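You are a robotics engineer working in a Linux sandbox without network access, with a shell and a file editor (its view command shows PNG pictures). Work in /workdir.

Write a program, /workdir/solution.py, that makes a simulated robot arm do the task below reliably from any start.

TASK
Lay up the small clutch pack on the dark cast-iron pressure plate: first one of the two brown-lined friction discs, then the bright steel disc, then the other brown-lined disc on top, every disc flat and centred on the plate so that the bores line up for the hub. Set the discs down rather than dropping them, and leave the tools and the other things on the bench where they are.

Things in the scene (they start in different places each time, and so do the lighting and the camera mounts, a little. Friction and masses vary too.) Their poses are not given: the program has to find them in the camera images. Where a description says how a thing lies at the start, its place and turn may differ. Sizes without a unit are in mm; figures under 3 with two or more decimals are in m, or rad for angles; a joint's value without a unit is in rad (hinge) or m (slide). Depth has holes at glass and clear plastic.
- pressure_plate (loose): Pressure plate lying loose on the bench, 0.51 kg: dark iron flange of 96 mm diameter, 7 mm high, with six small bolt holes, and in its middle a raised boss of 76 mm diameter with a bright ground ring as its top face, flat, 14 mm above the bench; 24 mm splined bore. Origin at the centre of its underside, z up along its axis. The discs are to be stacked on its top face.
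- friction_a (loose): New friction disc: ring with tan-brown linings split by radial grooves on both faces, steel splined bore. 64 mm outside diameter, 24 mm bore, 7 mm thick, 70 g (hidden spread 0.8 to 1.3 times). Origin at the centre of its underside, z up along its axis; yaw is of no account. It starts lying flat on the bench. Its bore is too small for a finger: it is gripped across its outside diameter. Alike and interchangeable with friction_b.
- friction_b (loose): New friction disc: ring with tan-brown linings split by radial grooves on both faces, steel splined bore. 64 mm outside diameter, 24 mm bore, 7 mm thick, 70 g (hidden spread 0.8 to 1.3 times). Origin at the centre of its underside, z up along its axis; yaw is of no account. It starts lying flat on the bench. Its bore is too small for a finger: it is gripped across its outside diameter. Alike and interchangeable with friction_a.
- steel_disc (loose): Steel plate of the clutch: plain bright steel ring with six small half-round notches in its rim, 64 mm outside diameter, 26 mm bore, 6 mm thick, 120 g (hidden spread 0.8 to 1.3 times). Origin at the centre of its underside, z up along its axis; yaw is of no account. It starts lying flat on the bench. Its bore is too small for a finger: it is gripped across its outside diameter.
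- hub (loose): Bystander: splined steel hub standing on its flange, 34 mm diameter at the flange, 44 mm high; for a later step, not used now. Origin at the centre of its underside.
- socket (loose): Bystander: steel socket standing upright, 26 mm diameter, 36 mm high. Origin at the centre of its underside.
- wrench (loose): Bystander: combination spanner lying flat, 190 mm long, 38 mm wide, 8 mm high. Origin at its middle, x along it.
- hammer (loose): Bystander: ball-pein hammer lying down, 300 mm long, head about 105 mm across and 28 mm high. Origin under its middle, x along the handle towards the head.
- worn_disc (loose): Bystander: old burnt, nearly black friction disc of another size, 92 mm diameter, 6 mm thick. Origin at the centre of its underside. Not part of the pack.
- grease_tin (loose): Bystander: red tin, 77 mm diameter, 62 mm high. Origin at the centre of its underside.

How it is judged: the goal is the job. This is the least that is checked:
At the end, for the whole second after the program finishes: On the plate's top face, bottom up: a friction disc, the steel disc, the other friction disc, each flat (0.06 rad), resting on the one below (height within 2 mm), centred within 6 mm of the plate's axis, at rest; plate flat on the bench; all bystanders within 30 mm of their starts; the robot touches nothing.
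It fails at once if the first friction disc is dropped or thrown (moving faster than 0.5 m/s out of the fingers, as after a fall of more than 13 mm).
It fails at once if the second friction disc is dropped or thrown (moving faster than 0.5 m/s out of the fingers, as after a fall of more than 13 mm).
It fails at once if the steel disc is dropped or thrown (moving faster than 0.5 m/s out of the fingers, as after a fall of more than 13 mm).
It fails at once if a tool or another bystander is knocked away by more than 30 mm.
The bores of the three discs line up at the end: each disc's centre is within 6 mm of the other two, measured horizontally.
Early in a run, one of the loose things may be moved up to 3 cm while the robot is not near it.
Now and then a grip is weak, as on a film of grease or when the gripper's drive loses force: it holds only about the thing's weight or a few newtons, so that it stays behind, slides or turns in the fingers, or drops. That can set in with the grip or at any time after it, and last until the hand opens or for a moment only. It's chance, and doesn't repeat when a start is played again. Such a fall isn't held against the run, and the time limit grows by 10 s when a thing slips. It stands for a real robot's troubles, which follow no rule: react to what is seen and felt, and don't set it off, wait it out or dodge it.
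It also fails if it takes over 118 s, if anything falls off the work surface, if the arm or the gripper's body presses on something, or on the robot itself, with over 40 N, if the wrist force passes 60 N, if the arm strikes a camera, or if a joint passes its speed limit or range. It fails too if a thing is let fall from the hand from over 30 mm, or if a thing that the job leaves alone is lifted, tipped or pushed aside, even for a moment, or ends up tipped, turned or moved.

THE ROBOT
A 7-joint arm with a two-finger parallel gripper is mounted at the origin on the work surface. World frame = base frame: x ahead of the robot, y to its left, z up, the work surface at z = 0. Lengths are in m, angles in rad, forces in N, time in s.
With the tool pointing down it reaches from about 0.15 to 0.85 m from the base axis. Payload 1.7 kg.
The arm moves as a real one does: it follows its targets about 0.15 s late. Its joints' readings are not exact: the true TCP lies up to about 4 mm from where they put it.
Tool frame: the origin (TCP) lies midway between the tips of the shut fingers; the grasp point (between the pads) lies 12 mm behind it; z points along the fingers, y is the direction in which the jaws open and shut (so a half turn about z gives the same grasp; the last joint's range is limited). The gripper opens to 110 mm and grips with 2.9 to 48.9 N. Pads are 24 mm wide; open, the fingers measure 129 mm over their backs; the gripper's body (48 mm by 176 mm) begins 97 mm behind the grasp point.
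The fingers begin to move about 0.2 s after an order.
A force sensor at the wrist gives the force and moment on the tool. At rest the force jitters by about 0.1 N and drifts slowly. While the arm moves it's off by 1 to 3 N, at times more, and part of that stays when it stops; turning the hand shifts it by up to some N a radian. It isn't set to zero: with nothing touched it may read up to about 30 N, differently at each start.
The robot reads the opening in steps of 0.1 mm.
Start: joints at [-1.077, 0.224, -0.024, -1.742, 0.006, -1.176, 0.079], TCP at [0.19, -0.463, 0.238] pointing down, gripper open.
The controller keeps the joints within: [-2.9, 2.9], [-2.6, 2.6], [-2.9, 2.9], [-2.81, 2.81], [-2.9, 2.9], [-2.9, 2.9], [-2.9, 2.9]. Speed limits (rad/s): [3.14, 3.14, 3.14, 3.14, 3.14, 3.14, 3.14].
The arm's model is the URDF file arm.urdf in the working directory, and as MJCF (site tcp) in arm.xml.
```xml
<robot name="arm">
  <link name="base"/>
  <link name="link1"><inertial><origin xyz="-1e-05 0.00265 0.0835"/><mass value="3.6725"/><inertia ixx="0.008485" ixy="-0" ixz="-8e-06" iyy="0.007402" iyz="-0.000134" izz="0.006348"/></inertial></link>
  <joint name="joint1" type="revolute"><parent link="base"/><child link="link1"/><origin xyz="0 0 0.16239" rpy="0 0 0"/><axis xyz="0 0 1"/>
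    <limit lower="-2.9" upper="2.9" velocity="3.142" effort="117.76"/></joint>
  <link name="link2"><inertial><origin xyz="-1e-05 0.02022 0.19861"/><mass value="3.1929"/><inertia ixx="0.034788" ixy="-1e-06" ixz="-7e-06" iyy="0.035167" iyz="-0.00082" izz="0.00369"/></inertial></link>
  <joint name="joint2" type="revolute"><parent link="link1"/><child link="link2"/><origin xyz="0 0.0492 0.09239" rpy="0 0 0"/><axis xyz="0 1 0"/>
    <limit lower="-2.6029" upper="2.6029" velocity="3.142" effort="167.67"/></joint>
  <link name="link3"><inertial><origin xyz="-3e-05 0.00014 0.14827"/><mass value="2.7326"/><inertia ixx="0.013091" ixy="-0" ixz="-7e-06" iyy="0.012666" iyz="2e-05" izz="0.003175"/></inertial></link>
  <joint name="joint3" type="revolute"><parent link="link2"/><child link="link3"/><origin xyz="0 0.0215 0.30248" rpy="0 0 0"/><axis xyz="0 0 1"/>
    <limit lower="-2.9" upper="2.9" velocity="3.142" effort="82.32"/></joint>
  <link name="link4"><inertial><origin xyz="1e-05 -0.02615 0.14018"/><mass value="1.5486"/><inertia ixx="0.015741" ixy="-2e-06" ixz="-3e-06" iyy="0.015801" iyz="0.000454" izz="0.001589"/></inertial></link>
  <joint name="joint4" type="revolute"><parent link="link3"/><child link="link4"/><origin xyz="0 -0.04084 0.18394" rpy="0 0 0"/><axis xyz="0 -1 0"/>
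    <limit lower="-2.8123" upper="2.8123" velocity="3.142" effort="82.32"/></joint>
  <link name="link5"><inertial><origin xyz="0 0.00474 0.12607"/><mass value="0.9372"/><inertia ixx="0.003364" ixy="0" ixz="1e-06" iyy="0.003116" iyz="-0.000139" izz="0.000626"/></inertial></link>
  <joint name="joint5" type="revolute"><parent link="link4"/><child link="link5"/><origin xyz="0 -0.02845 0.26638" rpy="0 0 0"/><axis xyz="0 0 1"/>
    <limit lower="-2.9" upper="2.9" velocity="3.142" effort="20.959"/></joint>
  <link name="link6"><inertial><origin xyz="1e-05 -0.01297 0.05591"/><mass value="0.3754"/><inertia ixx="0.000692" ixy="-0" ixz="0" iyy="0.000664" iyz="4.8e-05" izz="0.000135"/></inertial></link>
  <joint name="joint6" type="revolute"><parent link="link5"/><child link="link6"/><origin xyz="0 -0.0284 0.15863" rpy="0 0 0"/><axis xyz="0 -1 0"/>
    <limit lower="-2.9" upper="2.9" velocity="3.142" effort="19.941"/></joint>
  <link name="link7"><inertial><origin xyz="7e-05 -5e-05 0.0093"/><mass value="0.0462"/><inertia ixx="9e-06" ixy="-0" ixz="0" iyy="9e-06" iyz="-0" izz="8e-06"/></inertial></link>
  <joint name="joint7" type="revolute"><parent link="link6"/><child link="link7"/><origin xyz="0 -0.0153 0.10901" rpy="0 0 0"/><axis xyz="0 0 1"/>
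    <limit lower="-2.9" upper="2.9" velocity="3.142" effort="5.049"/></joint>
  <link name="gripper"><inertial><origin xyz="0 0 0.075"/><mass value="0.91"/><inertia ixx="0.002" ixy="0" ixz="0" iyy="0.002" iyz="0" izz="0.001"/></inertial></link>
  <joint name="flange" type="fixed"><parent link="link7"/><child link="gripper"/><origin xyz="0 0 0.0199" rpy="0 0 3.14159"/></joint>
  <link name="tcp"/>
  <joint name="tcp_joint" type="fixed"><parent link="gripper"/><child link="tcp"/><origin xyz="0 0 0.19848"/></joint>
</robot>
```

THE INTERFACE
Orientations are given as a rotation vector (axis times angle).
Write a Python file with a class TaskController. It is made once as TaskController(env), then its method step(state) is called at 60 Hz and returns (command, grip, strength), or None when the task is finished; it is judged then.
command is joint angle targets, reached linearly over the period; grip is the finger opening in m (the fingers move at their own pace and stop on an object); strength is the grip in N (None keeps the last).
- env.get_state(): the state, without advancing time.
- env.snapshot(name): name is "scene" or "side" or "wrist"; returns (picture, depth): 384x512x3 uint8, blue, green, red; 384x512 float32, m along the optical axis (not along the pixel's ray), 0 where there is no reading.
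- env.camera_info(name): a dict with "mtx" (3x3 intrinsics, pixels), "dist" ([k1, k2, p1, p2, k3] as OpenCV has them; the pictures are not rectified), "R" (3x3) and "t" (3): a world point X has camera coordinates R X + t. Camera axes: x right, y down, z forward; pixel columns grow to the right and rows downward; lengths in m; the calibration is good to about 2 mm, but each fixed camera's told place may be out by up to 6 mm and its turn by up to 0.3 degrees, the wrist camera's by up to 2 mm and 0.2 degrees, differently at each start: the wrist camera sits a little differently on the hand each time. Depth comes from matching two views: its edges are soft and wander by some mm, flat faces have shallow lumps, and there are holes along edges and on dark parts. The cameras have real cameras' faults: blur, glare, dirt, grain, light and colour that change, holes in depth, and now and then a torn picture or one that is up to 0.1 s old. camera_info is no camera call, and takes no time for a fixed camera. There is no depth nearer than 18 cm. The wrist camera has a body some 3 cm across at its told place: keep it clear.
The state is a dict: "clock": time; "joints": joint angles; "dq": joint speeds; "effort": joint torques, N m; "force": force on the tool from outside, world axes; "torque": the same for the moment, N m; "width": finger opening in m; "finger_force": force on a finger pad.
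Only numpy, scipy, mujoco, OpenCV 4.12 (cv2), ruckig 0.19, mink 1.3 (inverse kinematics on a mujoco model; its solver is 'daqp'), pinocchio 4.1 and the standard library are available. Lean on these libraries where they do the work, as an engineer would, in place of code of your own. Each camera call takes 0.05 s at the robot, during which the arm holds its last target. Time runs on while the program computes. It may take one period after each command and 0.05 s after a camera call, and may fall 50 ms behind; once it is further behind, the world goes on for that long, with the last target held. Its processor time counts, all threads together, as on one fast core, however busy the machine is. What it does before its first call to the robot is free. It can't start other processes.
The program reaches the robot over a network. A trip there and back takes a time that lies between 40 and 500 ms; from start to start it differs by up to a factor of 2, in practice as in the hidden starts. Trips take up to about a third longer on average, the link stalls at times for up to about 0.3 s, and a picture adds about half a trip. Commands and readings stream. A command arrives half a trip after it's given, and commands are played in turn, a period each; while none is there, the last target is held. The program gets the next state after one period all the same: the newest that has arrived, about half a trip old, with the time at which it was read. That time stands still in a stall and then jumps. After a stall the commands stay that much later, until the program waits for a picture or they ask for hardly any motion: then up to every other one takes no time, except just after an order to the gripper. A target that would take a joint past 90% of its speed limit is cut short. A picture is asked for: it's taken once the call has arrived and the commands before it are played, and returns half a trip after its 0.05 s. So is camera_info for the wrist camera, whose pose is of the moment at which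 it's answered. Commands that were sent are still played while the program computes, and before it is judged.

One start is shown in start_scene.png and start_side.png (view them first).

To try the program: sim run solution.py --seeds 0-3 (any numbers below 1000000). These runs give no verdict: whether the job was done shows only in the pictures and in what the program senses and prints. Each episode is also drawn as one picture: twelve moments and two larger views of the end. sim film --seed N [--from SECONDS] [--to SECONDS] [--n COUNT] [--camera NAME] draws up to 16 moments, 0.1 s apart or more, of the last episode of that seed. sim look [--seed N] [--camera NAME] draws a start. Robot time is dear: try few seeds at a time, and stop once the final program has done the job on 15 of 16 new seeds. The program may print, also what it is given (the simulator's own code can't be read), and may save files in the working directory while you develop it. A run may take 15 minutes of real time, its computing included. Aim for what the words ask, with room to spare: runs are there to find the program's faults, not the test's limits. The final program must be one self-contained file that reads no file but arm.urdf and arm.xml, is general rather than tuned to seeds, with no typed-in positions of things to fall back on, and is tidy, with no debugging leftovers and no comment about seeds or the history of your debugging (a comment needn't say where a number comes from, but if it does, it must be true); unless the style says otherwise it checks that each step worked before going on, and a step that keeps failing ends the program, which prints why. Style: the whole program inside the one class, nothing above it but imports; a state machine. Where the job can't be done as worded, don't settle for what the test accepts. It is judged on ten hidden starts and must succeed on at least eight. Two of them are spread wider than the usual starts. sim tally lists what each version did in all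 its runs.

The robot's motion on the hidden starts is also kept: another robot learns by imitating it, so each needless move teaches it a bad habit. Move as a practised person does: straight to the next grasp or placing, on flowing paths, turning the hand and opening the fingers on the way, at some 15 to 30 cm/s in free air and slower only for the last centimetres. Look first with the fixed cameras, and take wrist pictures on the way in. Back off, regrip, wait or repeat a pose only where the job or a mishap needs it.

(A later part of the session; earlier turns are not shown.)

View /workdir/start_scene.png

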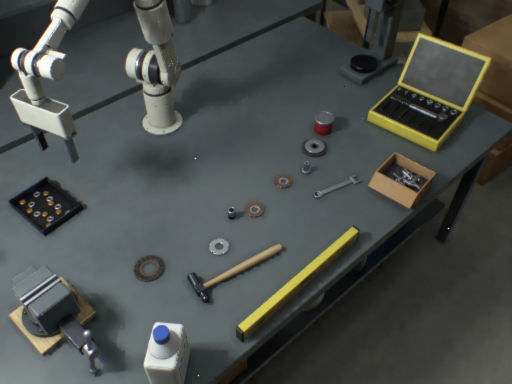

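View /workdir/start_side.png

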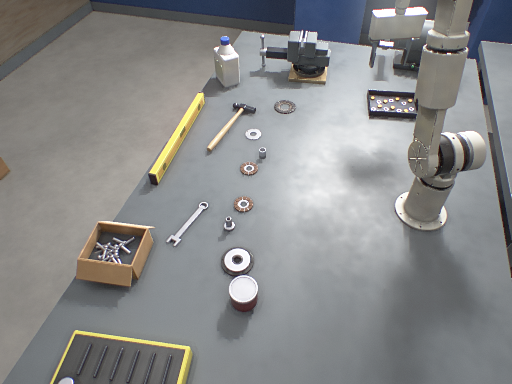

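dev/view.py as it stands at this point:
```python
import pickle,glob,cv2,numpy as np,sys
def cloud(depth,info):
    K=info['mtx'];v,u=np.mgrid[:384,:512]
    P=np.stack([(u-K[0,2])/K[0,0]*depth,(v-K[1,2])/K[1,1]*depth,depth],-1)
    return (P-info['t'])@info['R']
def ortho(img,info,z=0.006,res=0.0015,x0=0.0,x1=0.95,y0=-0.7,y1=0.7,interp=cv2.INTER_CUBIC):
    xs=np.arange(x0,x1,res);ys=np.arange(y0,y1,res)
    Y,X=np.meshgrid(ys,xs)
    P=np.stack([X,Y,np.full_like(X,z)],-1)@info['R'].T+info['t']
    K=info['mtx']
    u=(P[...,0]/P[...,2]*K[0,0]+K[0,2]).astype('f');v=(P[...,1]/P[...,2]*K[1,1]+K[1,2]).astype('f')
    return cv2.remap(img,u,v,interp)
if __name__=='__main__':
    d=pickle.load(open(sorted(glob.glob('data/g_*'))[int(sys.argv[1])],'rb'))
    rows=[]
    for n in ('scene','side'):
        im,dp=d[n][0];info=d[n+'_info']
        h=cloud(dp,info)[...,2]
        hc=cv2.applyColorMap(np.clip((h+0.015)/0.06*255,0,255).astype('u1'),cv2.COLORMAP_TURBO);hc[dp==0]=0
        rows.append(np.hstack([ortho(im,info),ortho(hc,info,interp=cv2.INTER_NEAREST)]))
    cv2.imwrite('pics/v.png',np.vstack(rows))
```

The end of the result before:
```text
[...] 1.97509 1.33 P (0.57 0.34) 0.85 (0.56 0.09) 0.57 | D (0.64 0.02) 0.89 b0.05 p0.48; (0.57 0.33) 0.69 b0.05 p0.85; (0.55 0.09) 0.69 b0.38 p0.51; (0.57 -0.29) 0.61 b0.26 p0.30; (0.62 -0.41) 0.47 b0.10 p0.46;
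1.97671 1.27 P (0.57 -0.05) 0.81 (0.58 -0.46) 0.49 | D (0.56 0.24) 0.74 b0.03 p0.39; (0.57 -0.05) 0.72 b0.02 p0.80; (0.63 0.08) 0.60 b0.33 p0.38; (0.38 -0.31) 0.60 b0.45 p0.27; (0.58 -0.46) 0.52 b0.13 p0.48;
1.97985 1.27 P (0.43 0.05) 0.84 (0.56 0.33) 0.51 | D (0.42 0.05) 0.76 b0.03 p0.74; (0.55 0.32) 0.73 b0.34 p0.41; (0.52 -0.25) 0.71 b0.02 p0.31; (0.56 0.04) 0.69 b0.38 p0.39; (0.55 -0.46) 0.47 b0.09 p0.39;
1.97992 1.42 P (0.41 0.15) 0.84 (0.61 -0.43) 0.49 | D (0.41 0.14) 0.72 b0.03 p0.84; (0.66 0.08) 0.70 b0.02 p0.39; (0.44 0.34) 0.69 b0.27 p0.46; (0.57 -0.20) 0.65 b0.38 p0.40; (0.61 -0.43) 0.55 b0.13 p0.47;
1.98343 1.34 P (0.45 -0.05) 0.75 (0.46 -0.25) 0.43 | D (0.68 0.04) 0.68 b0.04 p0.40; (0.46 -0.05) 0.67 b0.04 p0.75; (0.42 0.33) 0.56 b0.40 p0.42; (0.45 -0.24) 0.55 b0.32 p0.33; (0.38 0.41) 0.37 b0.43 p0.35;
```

```bash
cd /workdir; cat > dev/probe.py <<'E'
import numpy as np, pickle, mujoco, mink, time
from scipy.spatial.transform import Rotation as Ro
T={'1.97992':[(0.66,0.08),(0.57,-0.20),(0.41,0.15)],'1.94444':[(0.54,0.24),(0.46,-0.33),(0.43,-0.01)],'1.94057':[(0.59,0.40),(0.45,-0.22),(0.64,-0.09)]}
class TaskController:
    def __init__(s, env):
        s.env=env
        s.m=mujoco.MjModel.from_xml_path('arm.xml'); s.c=mink.Configuration(s.m)
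        s.ft=mink.FrameTask('tcp','site',1.,1.); s.pt=mink.PostureTask(s.m,np.array([0,0,.02,0,.02,0,0])+1e-4); s.pt.set_target(np.zeros(7))
        s.st=env.get_state(); s.c.update(s.st['joints']); s.q=s.st['joints']
        s.tag='%.5f'%env.camera_info('scene')['t'][2]
        X=s.c.get_transform_frame_to_world('tcp','site').as_matrix(); print(X)
        s.p=np.r_[X[:3,3],np.arctan2(X[1,0],X[0,0])]; s.log=[]; s.pics=[]; s.w=0.082; s.g=s.run()
    def ik(s):
        R=Ro.from_euler('z',s.p[3]).as_matrix()@np.diag([1,-1,-1.])
        s.ft.set_target(mink.SE3.from_rotation_and_translation(mink.SO3.from_matrix(R),s.p[:3]))
        for k in range(2): s.c.integrate_inplace(mink.solve_ik(s.c,[s.ft,s.pt],1.,'daqp',1e-6),1.)
        return s.c.q
    def go(s,p,T):
        a=s.p.copy();n=int(T*60)
        for i in range(1,n+1):
            u=i/n;s.p=a+(np.array(p)-a)*(10*u**3-15*u**4+6*u**5);yield
    def wait(s,T):
        for i in range(int(T*60)): yield
    def pic(s):
        im=s.env.snapshot('wrist'); st=s.env.get_state(); s.pics.append((im,st,s.env.camera_info('wrist'),s.p.copy()))
    def run(s):
        off=s.p[3]-np.arctan2(s.p[1],s.p[0]); print('off',off)
        for k,(x,y) in enumerate(T[s.tag]):
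            yaw=np.arctan2(y,x)+off
            yield from s.go([x,y,0.09,yaw],3); yield from s.wait(.3); s.pic()
            if k==2: break
            yield from s.go([x,y,0.05,yaw],.6); yield from s.wait(.3); s.pic()
            s.w=0.095
            yield from s.go([x,y,0.014,yaw],1); yield from s.wait(.6)
            f0=s.st['force'][2]
            while s.st['force'][2]-f0<3 and s.p[2]>-0.007:
                s.p[2]-=0.004/60; yield
            yield from s.wait(.8); s.pic()
            yield from s.go([x,y,0.09,yaw],1)
        pickle.dump((s.log,s.pics),open('/workdir/data/p_%s.pkl'%s.tag,'wb'))
    def step(s,st):
        s.st=st
        try: next(s.g)
        except StopIteration: return None
        t=time.process_time(); q=s.ik(); s.log.append((st,s.p.copy(),q,time.process_time()-t))
        return q,s.w,20.
E
sim run dev/probe.py --seeds 0,17,7 2>&1 | tail -40
```

```text
seed 0: ran (32.07 s)
  peaks (forces smoothed over 0.04 s; joint_speed as a share of its limit): {'wrist_N': 11.35, 'joint_speed': 0.3}
  printed:
    [[ 3.79049558e-01 -9.25376193e-01 -5.78088299e-04  1.89422137e-01]
     [-9.25375301e-01 -3.79049996e-01  1.28558574e-03 -4.62358402e-01]
     [-1.40877480e-03  4.76479282e-05 -9.99999007e-01  2.37912151e-01]
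     [ 0.00000000e+00  0.00000000e+00  0.00000000e+00  1.00000000e+00]]
    off -5.9679705886717116e-05
seed 17: ran (32.33 s)
  peaks (forces smoothed over 0.04 s; joint_speed as a share of its limit): {'wrist_N': 14.63, 'joint_speed': 0.4}
  printed:
    [[ 3.79052332e-01 -9.25375099e-01 -5.06415926e-04  1.89438316e-01]
     [-9.25374406e-01 -3.79052668e-01  1.13277032e-03 -4.62420957e-01]
     [-1.24019575e-03  3.92451055e-05 -9.99999230e-01  2.37917263e-01]
     [ 0.00000000e+00  0.00000000e+00  0.00000000e+00  1.00000000e+00]]
    off -3.9275003109962014e-05
seed 7: ran (35.83 s)
  peaks (forces smoothed over 0.04 s; joint_speed as a share of its limit): {'wrist_N': 22.31, 'joint_speed': 0.48}
  printed:
    [[ 3.79061460e-01 -9.25371299e-01 -6.07423899e-04  1.89392935e-01]
     [-9.25370314e-01 -3.79061944e-01  1.35076547e-03 -4.62338669e-01]
     [-1.48021088e-03  5.00689144e-05 -9.99998903e-01  2.37865317e-01]
     [ 0.00000000e+00  0.00000000e+00  0.00000000e+00  1.00000000e+00]]
    off -7.663869614704666e-06
seed 0 drawn, picture: /workdir/pics/film_29_0.png
seed 7 drawn, picture: /workdir/pics/film_29_7.png
seed 17 drawn, picture: /workdir/pics/film_29_17.png
3 run
```

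```bash
cd /workdir; cat > dev/an1.py <<'E'
import sys;sys.path.insert(0,'dev')
from view import *
import mujoco
np.set_printoptions(precision=4,suppress=True,linewidth=160)
m=mujoco.MjModel.from_xml_path('arm.xml');D=mujoco.MjData(m)
def fk(q):
    D.qpos[:]=q;mujoco.mj_kinematics(m,D);return D.site_xpos[0].copy(),D.site_xmat[0].reshape(3,3).copy()
rows=[]
for f in sorted(glob.glob('data/p_*')):
    log,pics=pickle.load(open(f,'rb'));print(f,'ik ms',np.mean([l[3] for l in log])*1e3)
    r1=[];r2=[]
    for k,((im,dp),st,info,p) in enumerate(pics):
        P=cloud(dp,info);h=P[...,2];tp,tR=fk(st['joints'])
        sel=(dp>0)&(np.hypot(P[...,0]-p[0],P[...,1]-p[1])<0.12)&(abs(h)<0.012)
        sel2=sel&(np.hypot(P[...,0]-p[0],P[...,1]-p[1])>0.05)
        A=np.c_[P[sel2][:,:2]-p[:2],np.ones(sel2.sum())];z=h[sel2];w=np.ones(len(z),bool)
        for i in range(4):
            c=np.linalg.lstsq(A[w],z[w],rcond=None)[0];w=abs(z-A@c)<0.0025
        print(k,p,tp-p[:3],'plane',c,'sd %.4f'%np.std((z-A@c)[w]),'cam in hand',tR.T@(-info['R'].T@info['t']-tp))
        if k in(0,1,2,6):
            hc=cv2.applyColorMap(np.clip((h+0.01)/0.04*255,0,255).astype('u1'),cv2.COLORMAP_TURBO);hc[dp==0]=0
            r1.append(im[:320]);r2.append(hc[:320])
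    rows+=[np.hstack(r1),np.hstack(r2)]
    last=9
    for i,(st,p,q,_) in enumerate(log):
        if p[2]<0.006 and i%9==0: print('  t%.2f cmd %.2f meas %.2f'%(st['clock'],p[2]*1e3,fk(st['joints'])[0][2]*1e3),st['force'])
cv2.imwrite('pics/v.png',np.vstack(rows))
E
python3 dev/an1.py
```

View /workdir/pics/v.png

```text
data/p_1.94057.pkl ik ms 1.0908536227692287
0 [0.59   0.4    0.09   0.5958] [-0.0002  0.0002  0.0001] plane [-0.0029 -0.001   0.0008] sd 0.0008 cam in hand [ 0.0834 -0.0065 -0.1787]
1 [0.59   0.4    0.05   0.5958] [-0.      0.0001 -0.    ] plane [-0.0032 -0.0013  0.0008] sd 0.0007 cam in hand [ 0.0833 -0.0066 -0.1788]
2 [ 0.59    0.4    -0.0039  0.5958] [0.0001 0.0001 0.0036] plane [-0.003  -0.0011  0.0008] sd 0.0006 cam in hand [ 0.0833 -0.0068 -0.1788]
3 [ 0.45   -0.22    0.09   -0.4547] [ 0.      0.0001 -0.    ] plane [-0.0022  0.0025  0.0012] sd 0.0008 cam in hand [ 0.0833 -0.0067 -0.1788]
4 [ 0.45   -0.22    0.05   -0.4547] [0.0001 0.     0.    ] plane [-0.0024  0.0022  0.001 ] sd 0.0007 cam in hand [ 0.0833 -0.0067 -0.1788]
5 [ 0.45   -0.22   -0.0025 -0.4547] [0.0001 0.0001 0.0022] plane [-0.0028  0.0019  0.001 ] sd 0.0006 cam in hand [ 0.0833 -0.0067 -0.1788]
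6 [ 0.64   -0.09    0.09   -0.1397] [0.     0.0001 0.    ] plane [-0.0026  0.0016  0.0011] sd 0.0008 cam in hand [ 0.0833 -0.0068 -0.1787]
  t9.76 cmd 5.93 meas 8.16 [  2.5106 -14.5642   1.7186]
  t9.88 cmd 5.33 meas 7.69 [  2.8251 -14.6143   1.8254]
  t10.05 cmd 4.73 meas 7.00 [  2.9706 -14.4439   1.7816]
  t10.20 cmd 4.13 meas 6.42 [  2.5622 -14.559    1.5881]
  t10.35 cmd 3.53 meas 5.78 [  2.6623 -14.3598   1.4794]
  t10.50 cmd 2.93 meas 5.26 [  2.73   -14.4648   1.6901]
  t10.64 cmd 2.33 meas 4.63 [  2.7373 -14.404    1.7876]
  t10.80 cmd 1.73 meas 4.01 [  2.4989 -14.5206   1.6468]
  t10.95 cmd 1.13 meas 3.40 [  2.9321 -14.3982   1.6476]
  t11.10 cmd 0.53 meas 2.79 [  2.8548 -14.2354   1.616 ]
  t11.25 cmd -0.07 meas 2.21 [  2.6545 -14.3596   1.7679]
  t11.37 cmd -0.67 meas 1.74 [  2.94   -14.5793   1.5617]
  t11.37 cmd -1.27 meas 1.74 [  2.94   -14.5793   1.5617]
  t11.70 cmd -1.87 meas 0.50 [  3.1691 -14.7811   1.7965]
  t11.85 cmd -2.47 meas 0.21 [  3.145  -15.0038   1.6773]
  t11.93 cmd -3.07 meas 0.27 [  3.3339 -14.7878   1.6635]
  t12.15 cmd -3.67 meas -0.20 [  2.8547 -15.0584   3.737 ]
  t12.30 cmd -3.87 meas -0.22 [  1.6622 -15.9015   7.7289]
  t12.45 cmd -3.87 meas -0.26 [  0.676  -16.5494  10.404 ]
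  t12.60 cmd -3.87 meas -0.27 [  0.0387 -17.0218  12.837 ]
  t12.75 cmd -3.87 meas -0.29 [ -1.0441 -17.5147  15.4697]
  t12.90 cmd -3.87 meas -0.33 [ -1.8666 -17.8872  18.1279]
  t14.11 cmd -3.76 meas -0.27 [ -2.4334 -18.3513  18.8335]
  t14.27 cmd 1.57 meas -0.30 [ -2.5506 -18.1573  18.8076]
  t25.07 cmd 5.60 meas 7.91 [  3.6461 -14.7259   1.7841]
  t25.23 cmd 5.00 meas 7.30 [  3.9527 -14.3911   1.9748]
  t25.38 cmd 4.40 meas 6.70 [  3.9965 -14.4949   2.2539]
  t25.52 cmd 3.80 meas 6.09 [  3.944  -14.4285   2.3321]
  t25.68 cmd 3.20 meas 5.52 [  3.8384 -14.4443   2.2991]
  t25.82 cmd 2.60 meas 4.91 [  3.7269 -14.4738   1.8705]
  t25.98 cmd 2.00 meas 4.33 [  3.7929 -14.198    1.6965]
  t26.12 cmd 1.40 meas 3.72 [  3.6541 -14.6836   1.6615]
  t26.27 cmd 0.80 meas 3.12 [  3.485  -14.356    1.6248]
  t26.43 cmd 0.20 meas 2.51 [  3.595  -14.3268   1.7289]
  t26.57 cmd -0.40 meas 1.92 [  4.1303 -14.1714   1.556 ]
  t26.73 cmd -1.00 meas 1.29 [  3.9813 -14.379    1.655 ]
  t26.87 cmd -1.60 meas 0.73 [  4.1016 -14.2627   1.5704]
  t27.02 cmd -2.20 meas 0.10 [  4.04   -14.5185   1.6547]
  t27.18 cmd -2.47 meas -0.17 [  2.6277 -13.7404   6.6722]
  t27.32 cmd -2.47 meas -0.23 [  1.4503 -13.0594  13.1226]
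  t27.47 cmd -2.47 meas -0.24 [  0.3828 -12.1378  18.2312]
  t27.62 cmd -2.47 meas -0.29 [ -0.7662 -11.4616  22.7477]
  t27.77 cmd -2.47 meas -0.25 [ -1.1242 -11.1109  23.0663]
  t28.99 cmd -2.43 meas -0.28 [ -1.1384 -11.2335  23.1332]
  t29.14 cmd 1.78 meas -0.27 [ -1.1621 -11.1615  23.1788]
data/p_1.94444.pkl ik ms 1.021257588590611
0 [0.54   0.24   0.09   0.4182] [-0.0001  0.0002  0.    ] plane [-0.0008 -0.0005  0.0012] sd 0.0008 cam in hand [ 0.0834 -0.0067 -0.1787]
1 [0.54   0.24   0.05   0.4182] [ 0.0001 -0.      0.    ] plane [-0.0009 -0.0004  0.0013] sd 0.0007 cam in hand [ 0.0833 -0.0068 -0.1788]
2 [ 0.54    0.24   -0.0022  0.4182] [0.0001 0.     0.0019] plane [-0.0006 -0.0006  0.0013] sd 0.0006 cam in hand [ 0.0833 -0.0068 -0.1788]
3 [ 0.46   -0.33    0.09   -0.6223] [0.     0.0002 0.    ] plane [-0.0006  0.001   0.0014] sd 0.0008 cam in hand [ 0.0834 -0.0066 -0.1788]
4 [ 0.46   -0.33    0.05   -0.6223] [ 0. -0.  0.] plane [-0.0008  0.0006  0.0013] sd 0.0007 cam in hand [ 0.0833 -0.0068 -0.1788]
5 [ 0.46   -0.33    0.0049 -0.6223] [ 0.0007 -0.0005  0.0018] plane [-0.0007  0.0002  0.0014] sd 0.0007 cam in hand [ 0.0833 -0.0068 -0.1788]
6 [ 0.43   -0.01    0.09   -0.0233] [ 0.     -0.0001  0.    ] plane [-0.0012  0.0005  0.0016] sd 0.0008 cam in hand [ 0.0833 -0.0069 -0.1788]
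  t9.40 cmd 5.93 meas 7.89 [20.1683  1.8322 -6.4882]
  t9.55 cmd 5.33 meas 7.33 [20.0225  1.9624 -6.8   ]
  t9.71 cmd 4.73 meas 6.73 [20.0726  1.892  -7.001 ]
  t9.85 cmd 4.13 meas 6.15 [20.1857  1.933  -6.9111]
  t9.99 cmd 3.53 meas 5.60 [19.9375  1.8697 -6.6661]
  t10.15 cmd 2.93 meas 4.96 [19.9625  2.0557 -6.7034]
  t10.30 cmd 2.33 meas 4.38 [20.0076  1.9184 -6.5309]
  t10.44 cmd 1.73 meas 3.81 [20.0842  1.7934 -6.7264]
  t10.59 cmd 1.13 meas 3.20 [20.2304  1.6547 -6.571 ]
  t10.76 cmd 0.53 meas 2.49 [20.177   1.8056 -6.6635]
  t10.89 cmd -0.07 meas 2.00 [19.8759  1.7819 -6.6691]
  t11.06 cmd -0.67 meas 1.30 [20.3333  2.0012 -6.7911]
  t11.21 cmd -1.27 meas 0.76 [20.0341  1.917  -6.8803]
  t11.35 cmd -1.87 meas 0.15 [20.1229  1.6576 -6.8737]
  t11.51 cmd -2.20 meas -0.16 [19.5815  1.0225 -3.2556]
  t11.65 cmd -2.20 meas -0.19 [18.2389  0.2466  1.3814]
  t11.80 cmd -2.20 meas -0.26 [17.1809 -0.3894  4.9863]
  t11.94 cmd -2.20 meas -0.26 [16.6472 -0.6786  6.8872]
  t12.11 cmd -2.20 meas -0.25 [16.3665 -0.7592  7.1024]
  t12.26 cmd -2.20 meas -0.25 [16.3299 -0.5752  7.1314]
  t13.28 cmd 1.07 meas -0.25 [16.513  -0.6458  6.9232]
  t23.76 cmd 5.73 meas 7.73 [20.5651  2.4025 -6.6431]
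  t23.91 cmd 5.13 meas 7.13 [20.5253  2.5293 -6.6861]
  t24.06 cmd 4.87 meas 6.84 [19.7384  3.2687 -2.8565]
  t24.21 cmd 4.87 meas 6.76 [19.2976  3.3528  1.6784]
  t24.34 cmd 4.87 meas 6.72 [18.9191  3.928   4.7586]
  t24.51 cmd 4.87 meas 6.71 [18.894   3.9274  6.3088]
  t24.66 cmd 4.87 meas 6.69 [19.0567  3.9641  6.3615]
  t25.68 cmd 4.90 meas 6.65 [19.0413  3.9643  6.4247]
data/p_1.97992.pkl ik ms 1.077237623581339
0 [0.66   0.08   0.09   0.1206] [-0.0001  0.0003  0.    ] plane [-0.0023  0.0043  0.0006] sd 0.0008 cam in hand [ 0.0834 -0.0069 -0.1787]
1 [0.66   0.08   0.05   0.1206] [ 0.  0. -0.] plane [-0.002   0.0042  0.0006] sd 0.0007 cam in hand [ 0.0833 -0.0068 -0.1788]
2 [ 0.66    0.08   -0.002   0.1206] [ 0.0001 -0.0001  0.0018] plane [-0.002   0.0039  0.0007] sd 0.0006 cam in hand [ 0.0833 -0.0068 -0.1788]
3 [ 0.57   -0.2     0.09   -0.3375] [-0.0001  0.0001 -0.    ] plane [0.0002 0.0047 0.0008] sd 0.0008 cam in hand [ 0.0833 -0.0067 -0.1788]
4 [ 0.57   -0.2     0.05   -0.3375] [ 0.0001 -0.      0.0001] plane [-0.0002  0.0047  0.0006] sd 0.0007 cam in hand [ 0.0833 -0.0067 -0.1787]
5 [ 0.57   -0.2    -0.0017 -0.3375] [0.0001 0.0001 0.0015] plane [0.     0.0044 0.0007] sd 0.0006 cam in hand [ 0.0833 -0.0068 -0.1787]
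6 [0.41   0.15   0.09   0.3507] [ 0.     -0.0001 -0.    ] plane [-0.0028  0.0039  0.001 ] sd 0.0008 cam in hand [ 0.0833 -0.0067 -0.1788]
  t8.88 cmd 5.93 meas 7.46 [  4.7718  14.4001 -26.774 ]
  t9.03 cmd 5.33 meas 6.90 [  4.7383  14.1064 -26.3525]
  t9.19 cmd 4.73 meas 6.26 [  4.6587  14.0093 -26.5484]
  t9.33 cmd 4.13 meas 5.63 [  4.8176  14.3224 -26.5716]
  t9.45 cmd 3.53 meas 5.18 [  4.7451  14.2957 -26.6164]
  t9.63 cmd 2.93 meas 4.44 [  4.9287  14.2095 -26.672 ]
  t9.78 cmd 2.33 meas 4.03 [  4.7202  14.0055 -26.7282]
  t9.93 cmd 1.73 meas 3.47 [  4.5743  14.1411 -26.5733]
  t10.08 cmd 1.13 meas 2.87 [  4.7904  14.3114 -26.5833]
  t10.24 cmd 0.53 meas 2.26 [  4.7245  14.2471 -26.3738]
  t10.38 cmd -0.07 meas 1.68 [  4.7089  14.1422 -26.5664]
  t10.54 cmd -0.67 meas 1.02 [  4.9678  14.2525 -26.5392]
  t10.68 cmd -1.27 meas 0.48 [  5.057   14.3005 -26.3861]
  t10.83 cmd -1.87 meas -0.10 [  4.7141  14.2138 -26.487 ]
  t10.98 cmd -2.00 meas -0.22 [  3.5969  14.2591 -21.9442]
  t11.13 cmd -2.00 meas -0.24 [  2.1195  13.8455 -18.3976]
  t11.28 cmd -2.00 meas -0.28 [  1.195   13.8396 -16.3564]
  t11.44 cmd -2.00 meas -0.26 [  0.925   13.8447 -16.2007]
  t11.58 cmd -2.00 meas -0.21 [  0.9433  13.821  -16.1871]
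  t12.33 cmd -1.75 meas -0.22 [  1.0378  13.9817 -16.0336]
  t12.48 cmd 4.58 meas -0.22 [  0.9649  13.9093 -16.0656]
  t22.38 cmd 5.53 meas 7.11 [  5.7462  15.6592 -26.4215]
  t22.53 cmd 4.93 meas 6.47 [  5.7262  15.5016 -26.431 ]
  t22.68 cmd 4.33 meas 5.83 [  5.6891  15.249  -26.5251]
  t22.83 cmd 3.73 meas 5.27 [  5.8866  15.5859 -26.4117]
  t22.98 cmd 3.13 meas 4.68 [  5.5546  15.3556 -26.5476]
  t23.14 cmd 2.53 meas 4.00 [  5.6733  15.3252 -26.4793]
  t23.29 cmd 1.93 meas 3.41 [  5.6088  15.4454 -26.4001]
  t23.43 cmd 1.33 meas 2.85 [  5.5974  15.3743 -26.3294]
  t23.58 cmd 0.73 meas 2.24 [  5.8877  15.3242 -26.5216]
  t23.73 cmd 0.13 meas 1.66 [  5.4681  15.0006 -26.4202]
  t23.88 cmd -0.47 meas 1.05 [  5.6163  15.1717 -26.6218]
  t24.04 cmd -1.07 meas 0.42 [  5.5085  15.2973 -26.7796]
  t24.18 cmd -1.67 meas -0.17 [  5.6353  15.151  -26.4175]
  t24.33 cmd -1.73 meas -0.24 [  4.2858  15.5303 -20.5838]
  t24.48 cmd -1.73 meas -0.28 [  3.1065  16.1071 -17.1293]
  t24.63 cmd -1.73 meas -0.25 [  2.4852  16.2917 -16.1703]
  t24.78 cmd -1.73 meas -0.25 [  2.3089  16.2909 -16.0107]
  t24.93 cmd -1.73 meas -0.25 [  2.3845  16.3924 -15.9395]
  t25.68 cmd -1.27 meas -0.25 [  2.4341  16.31   -15.9354]
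```

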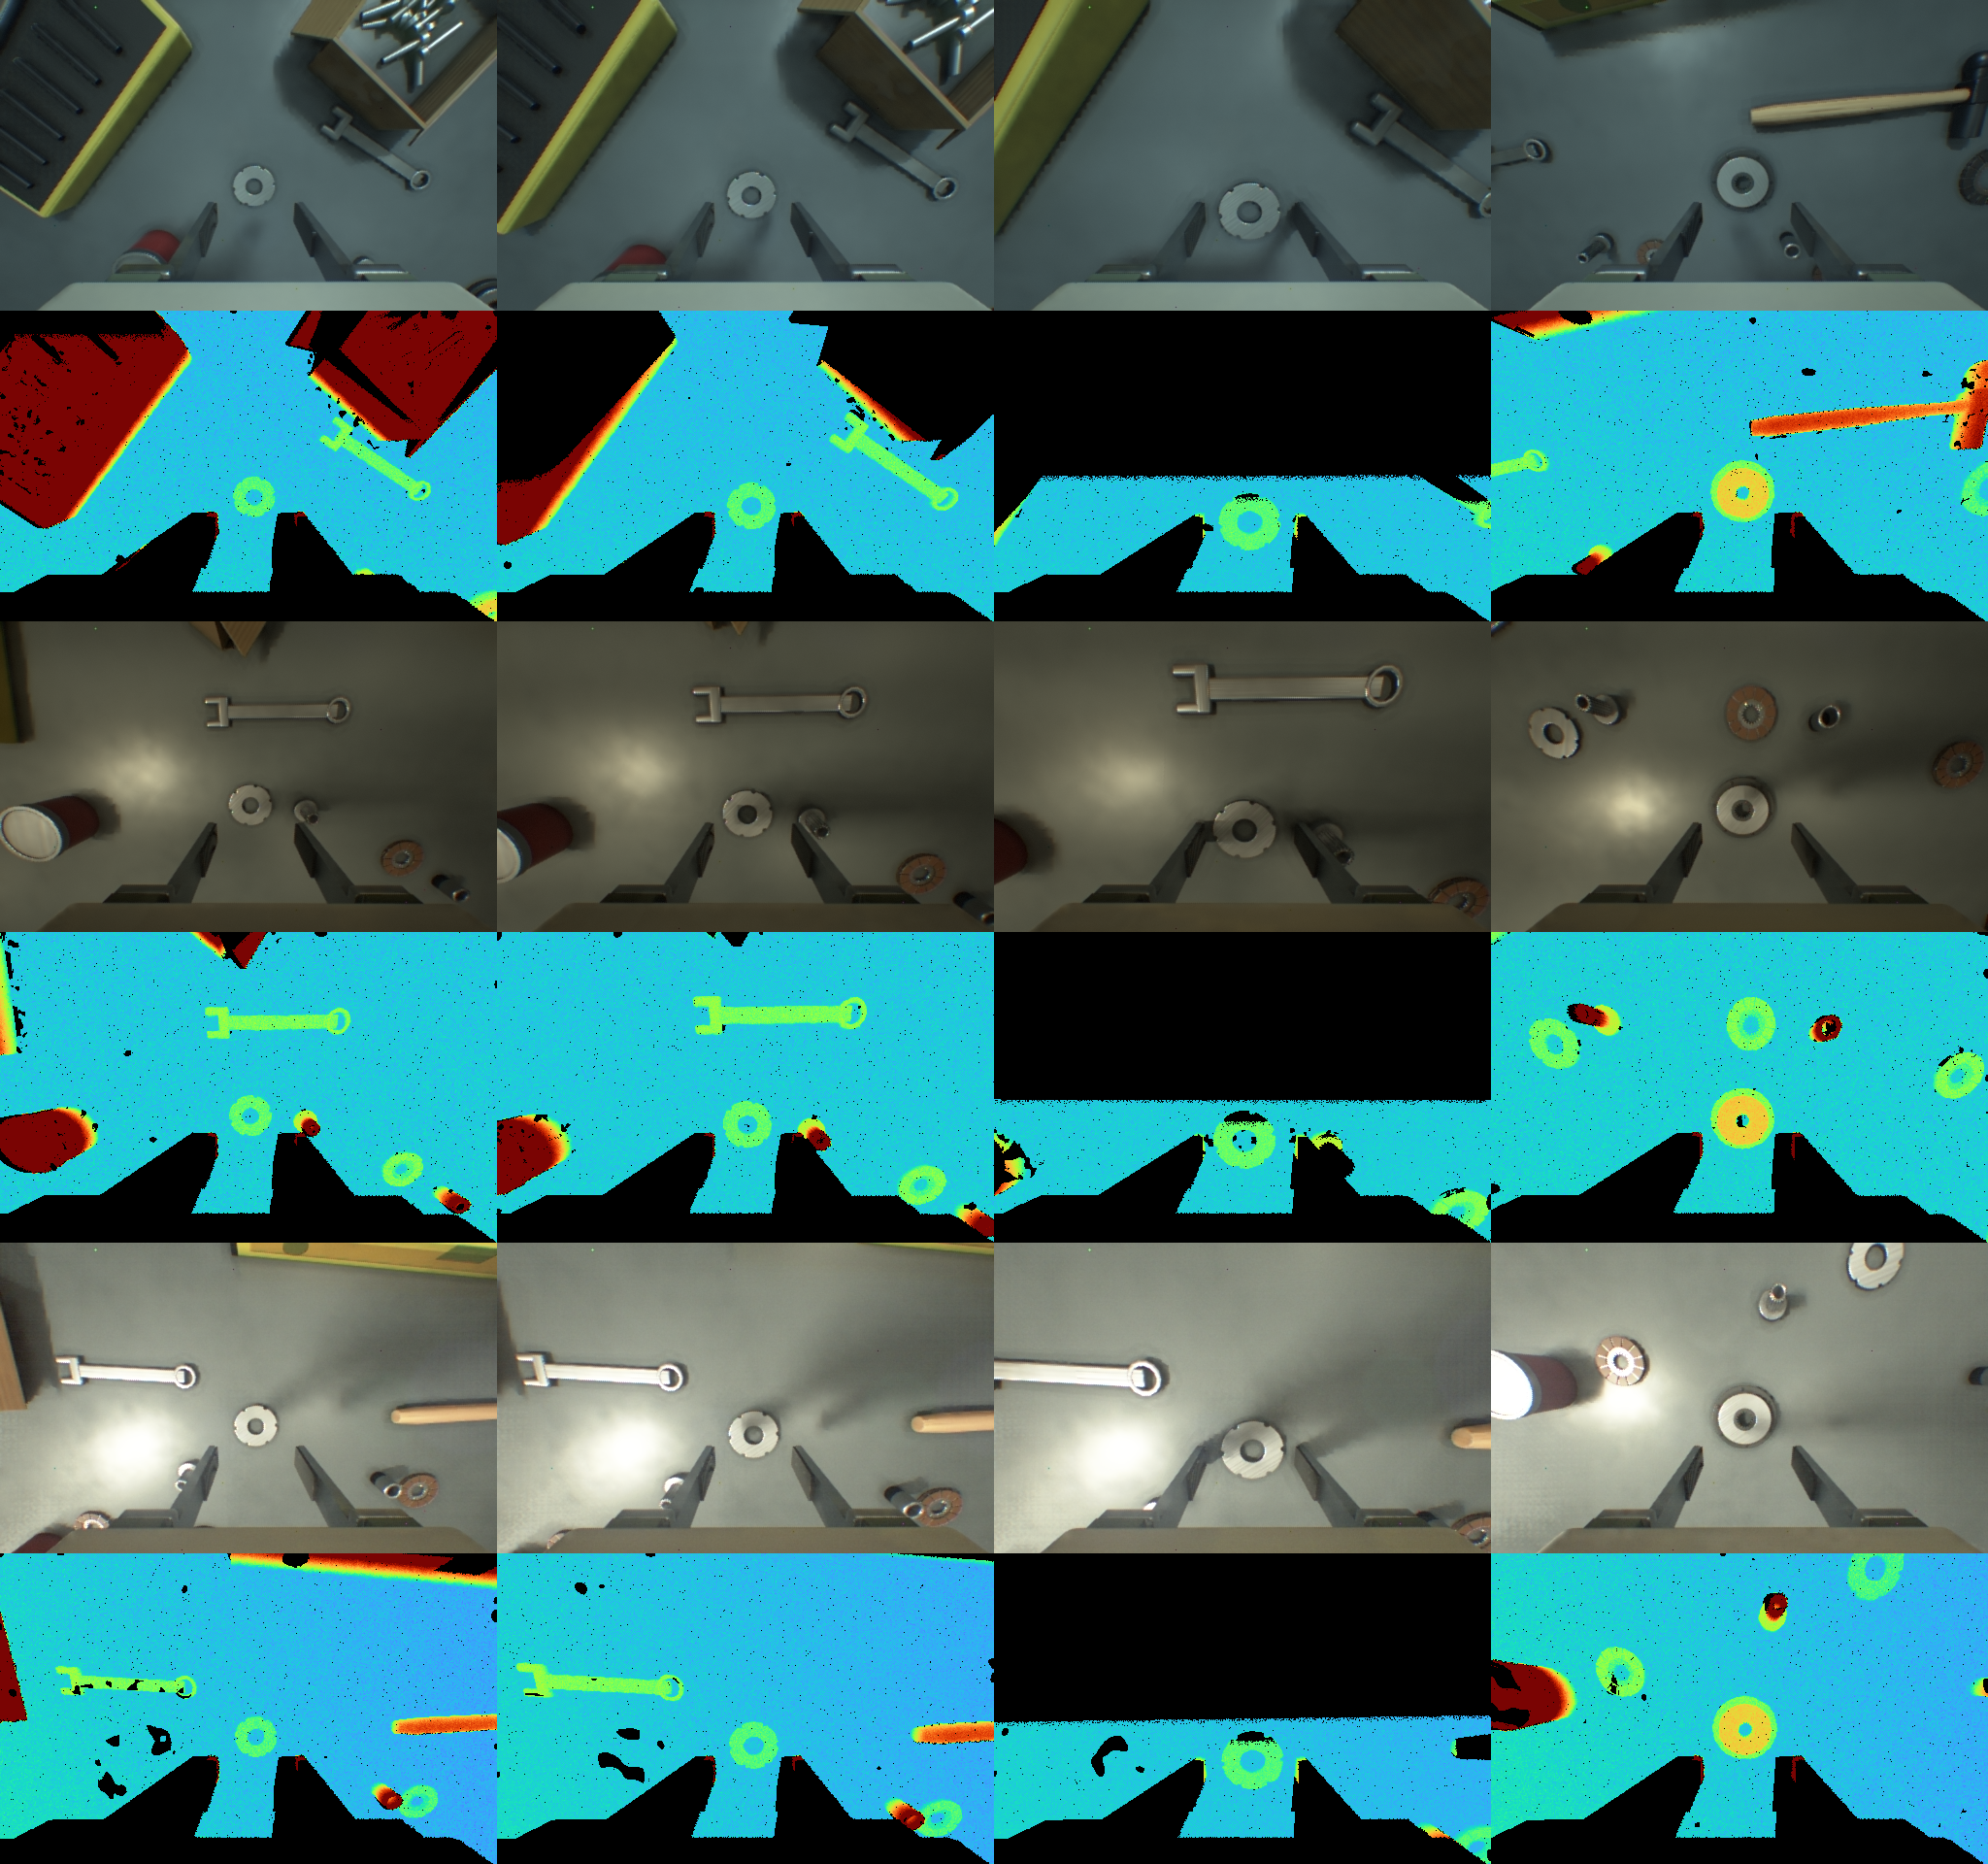

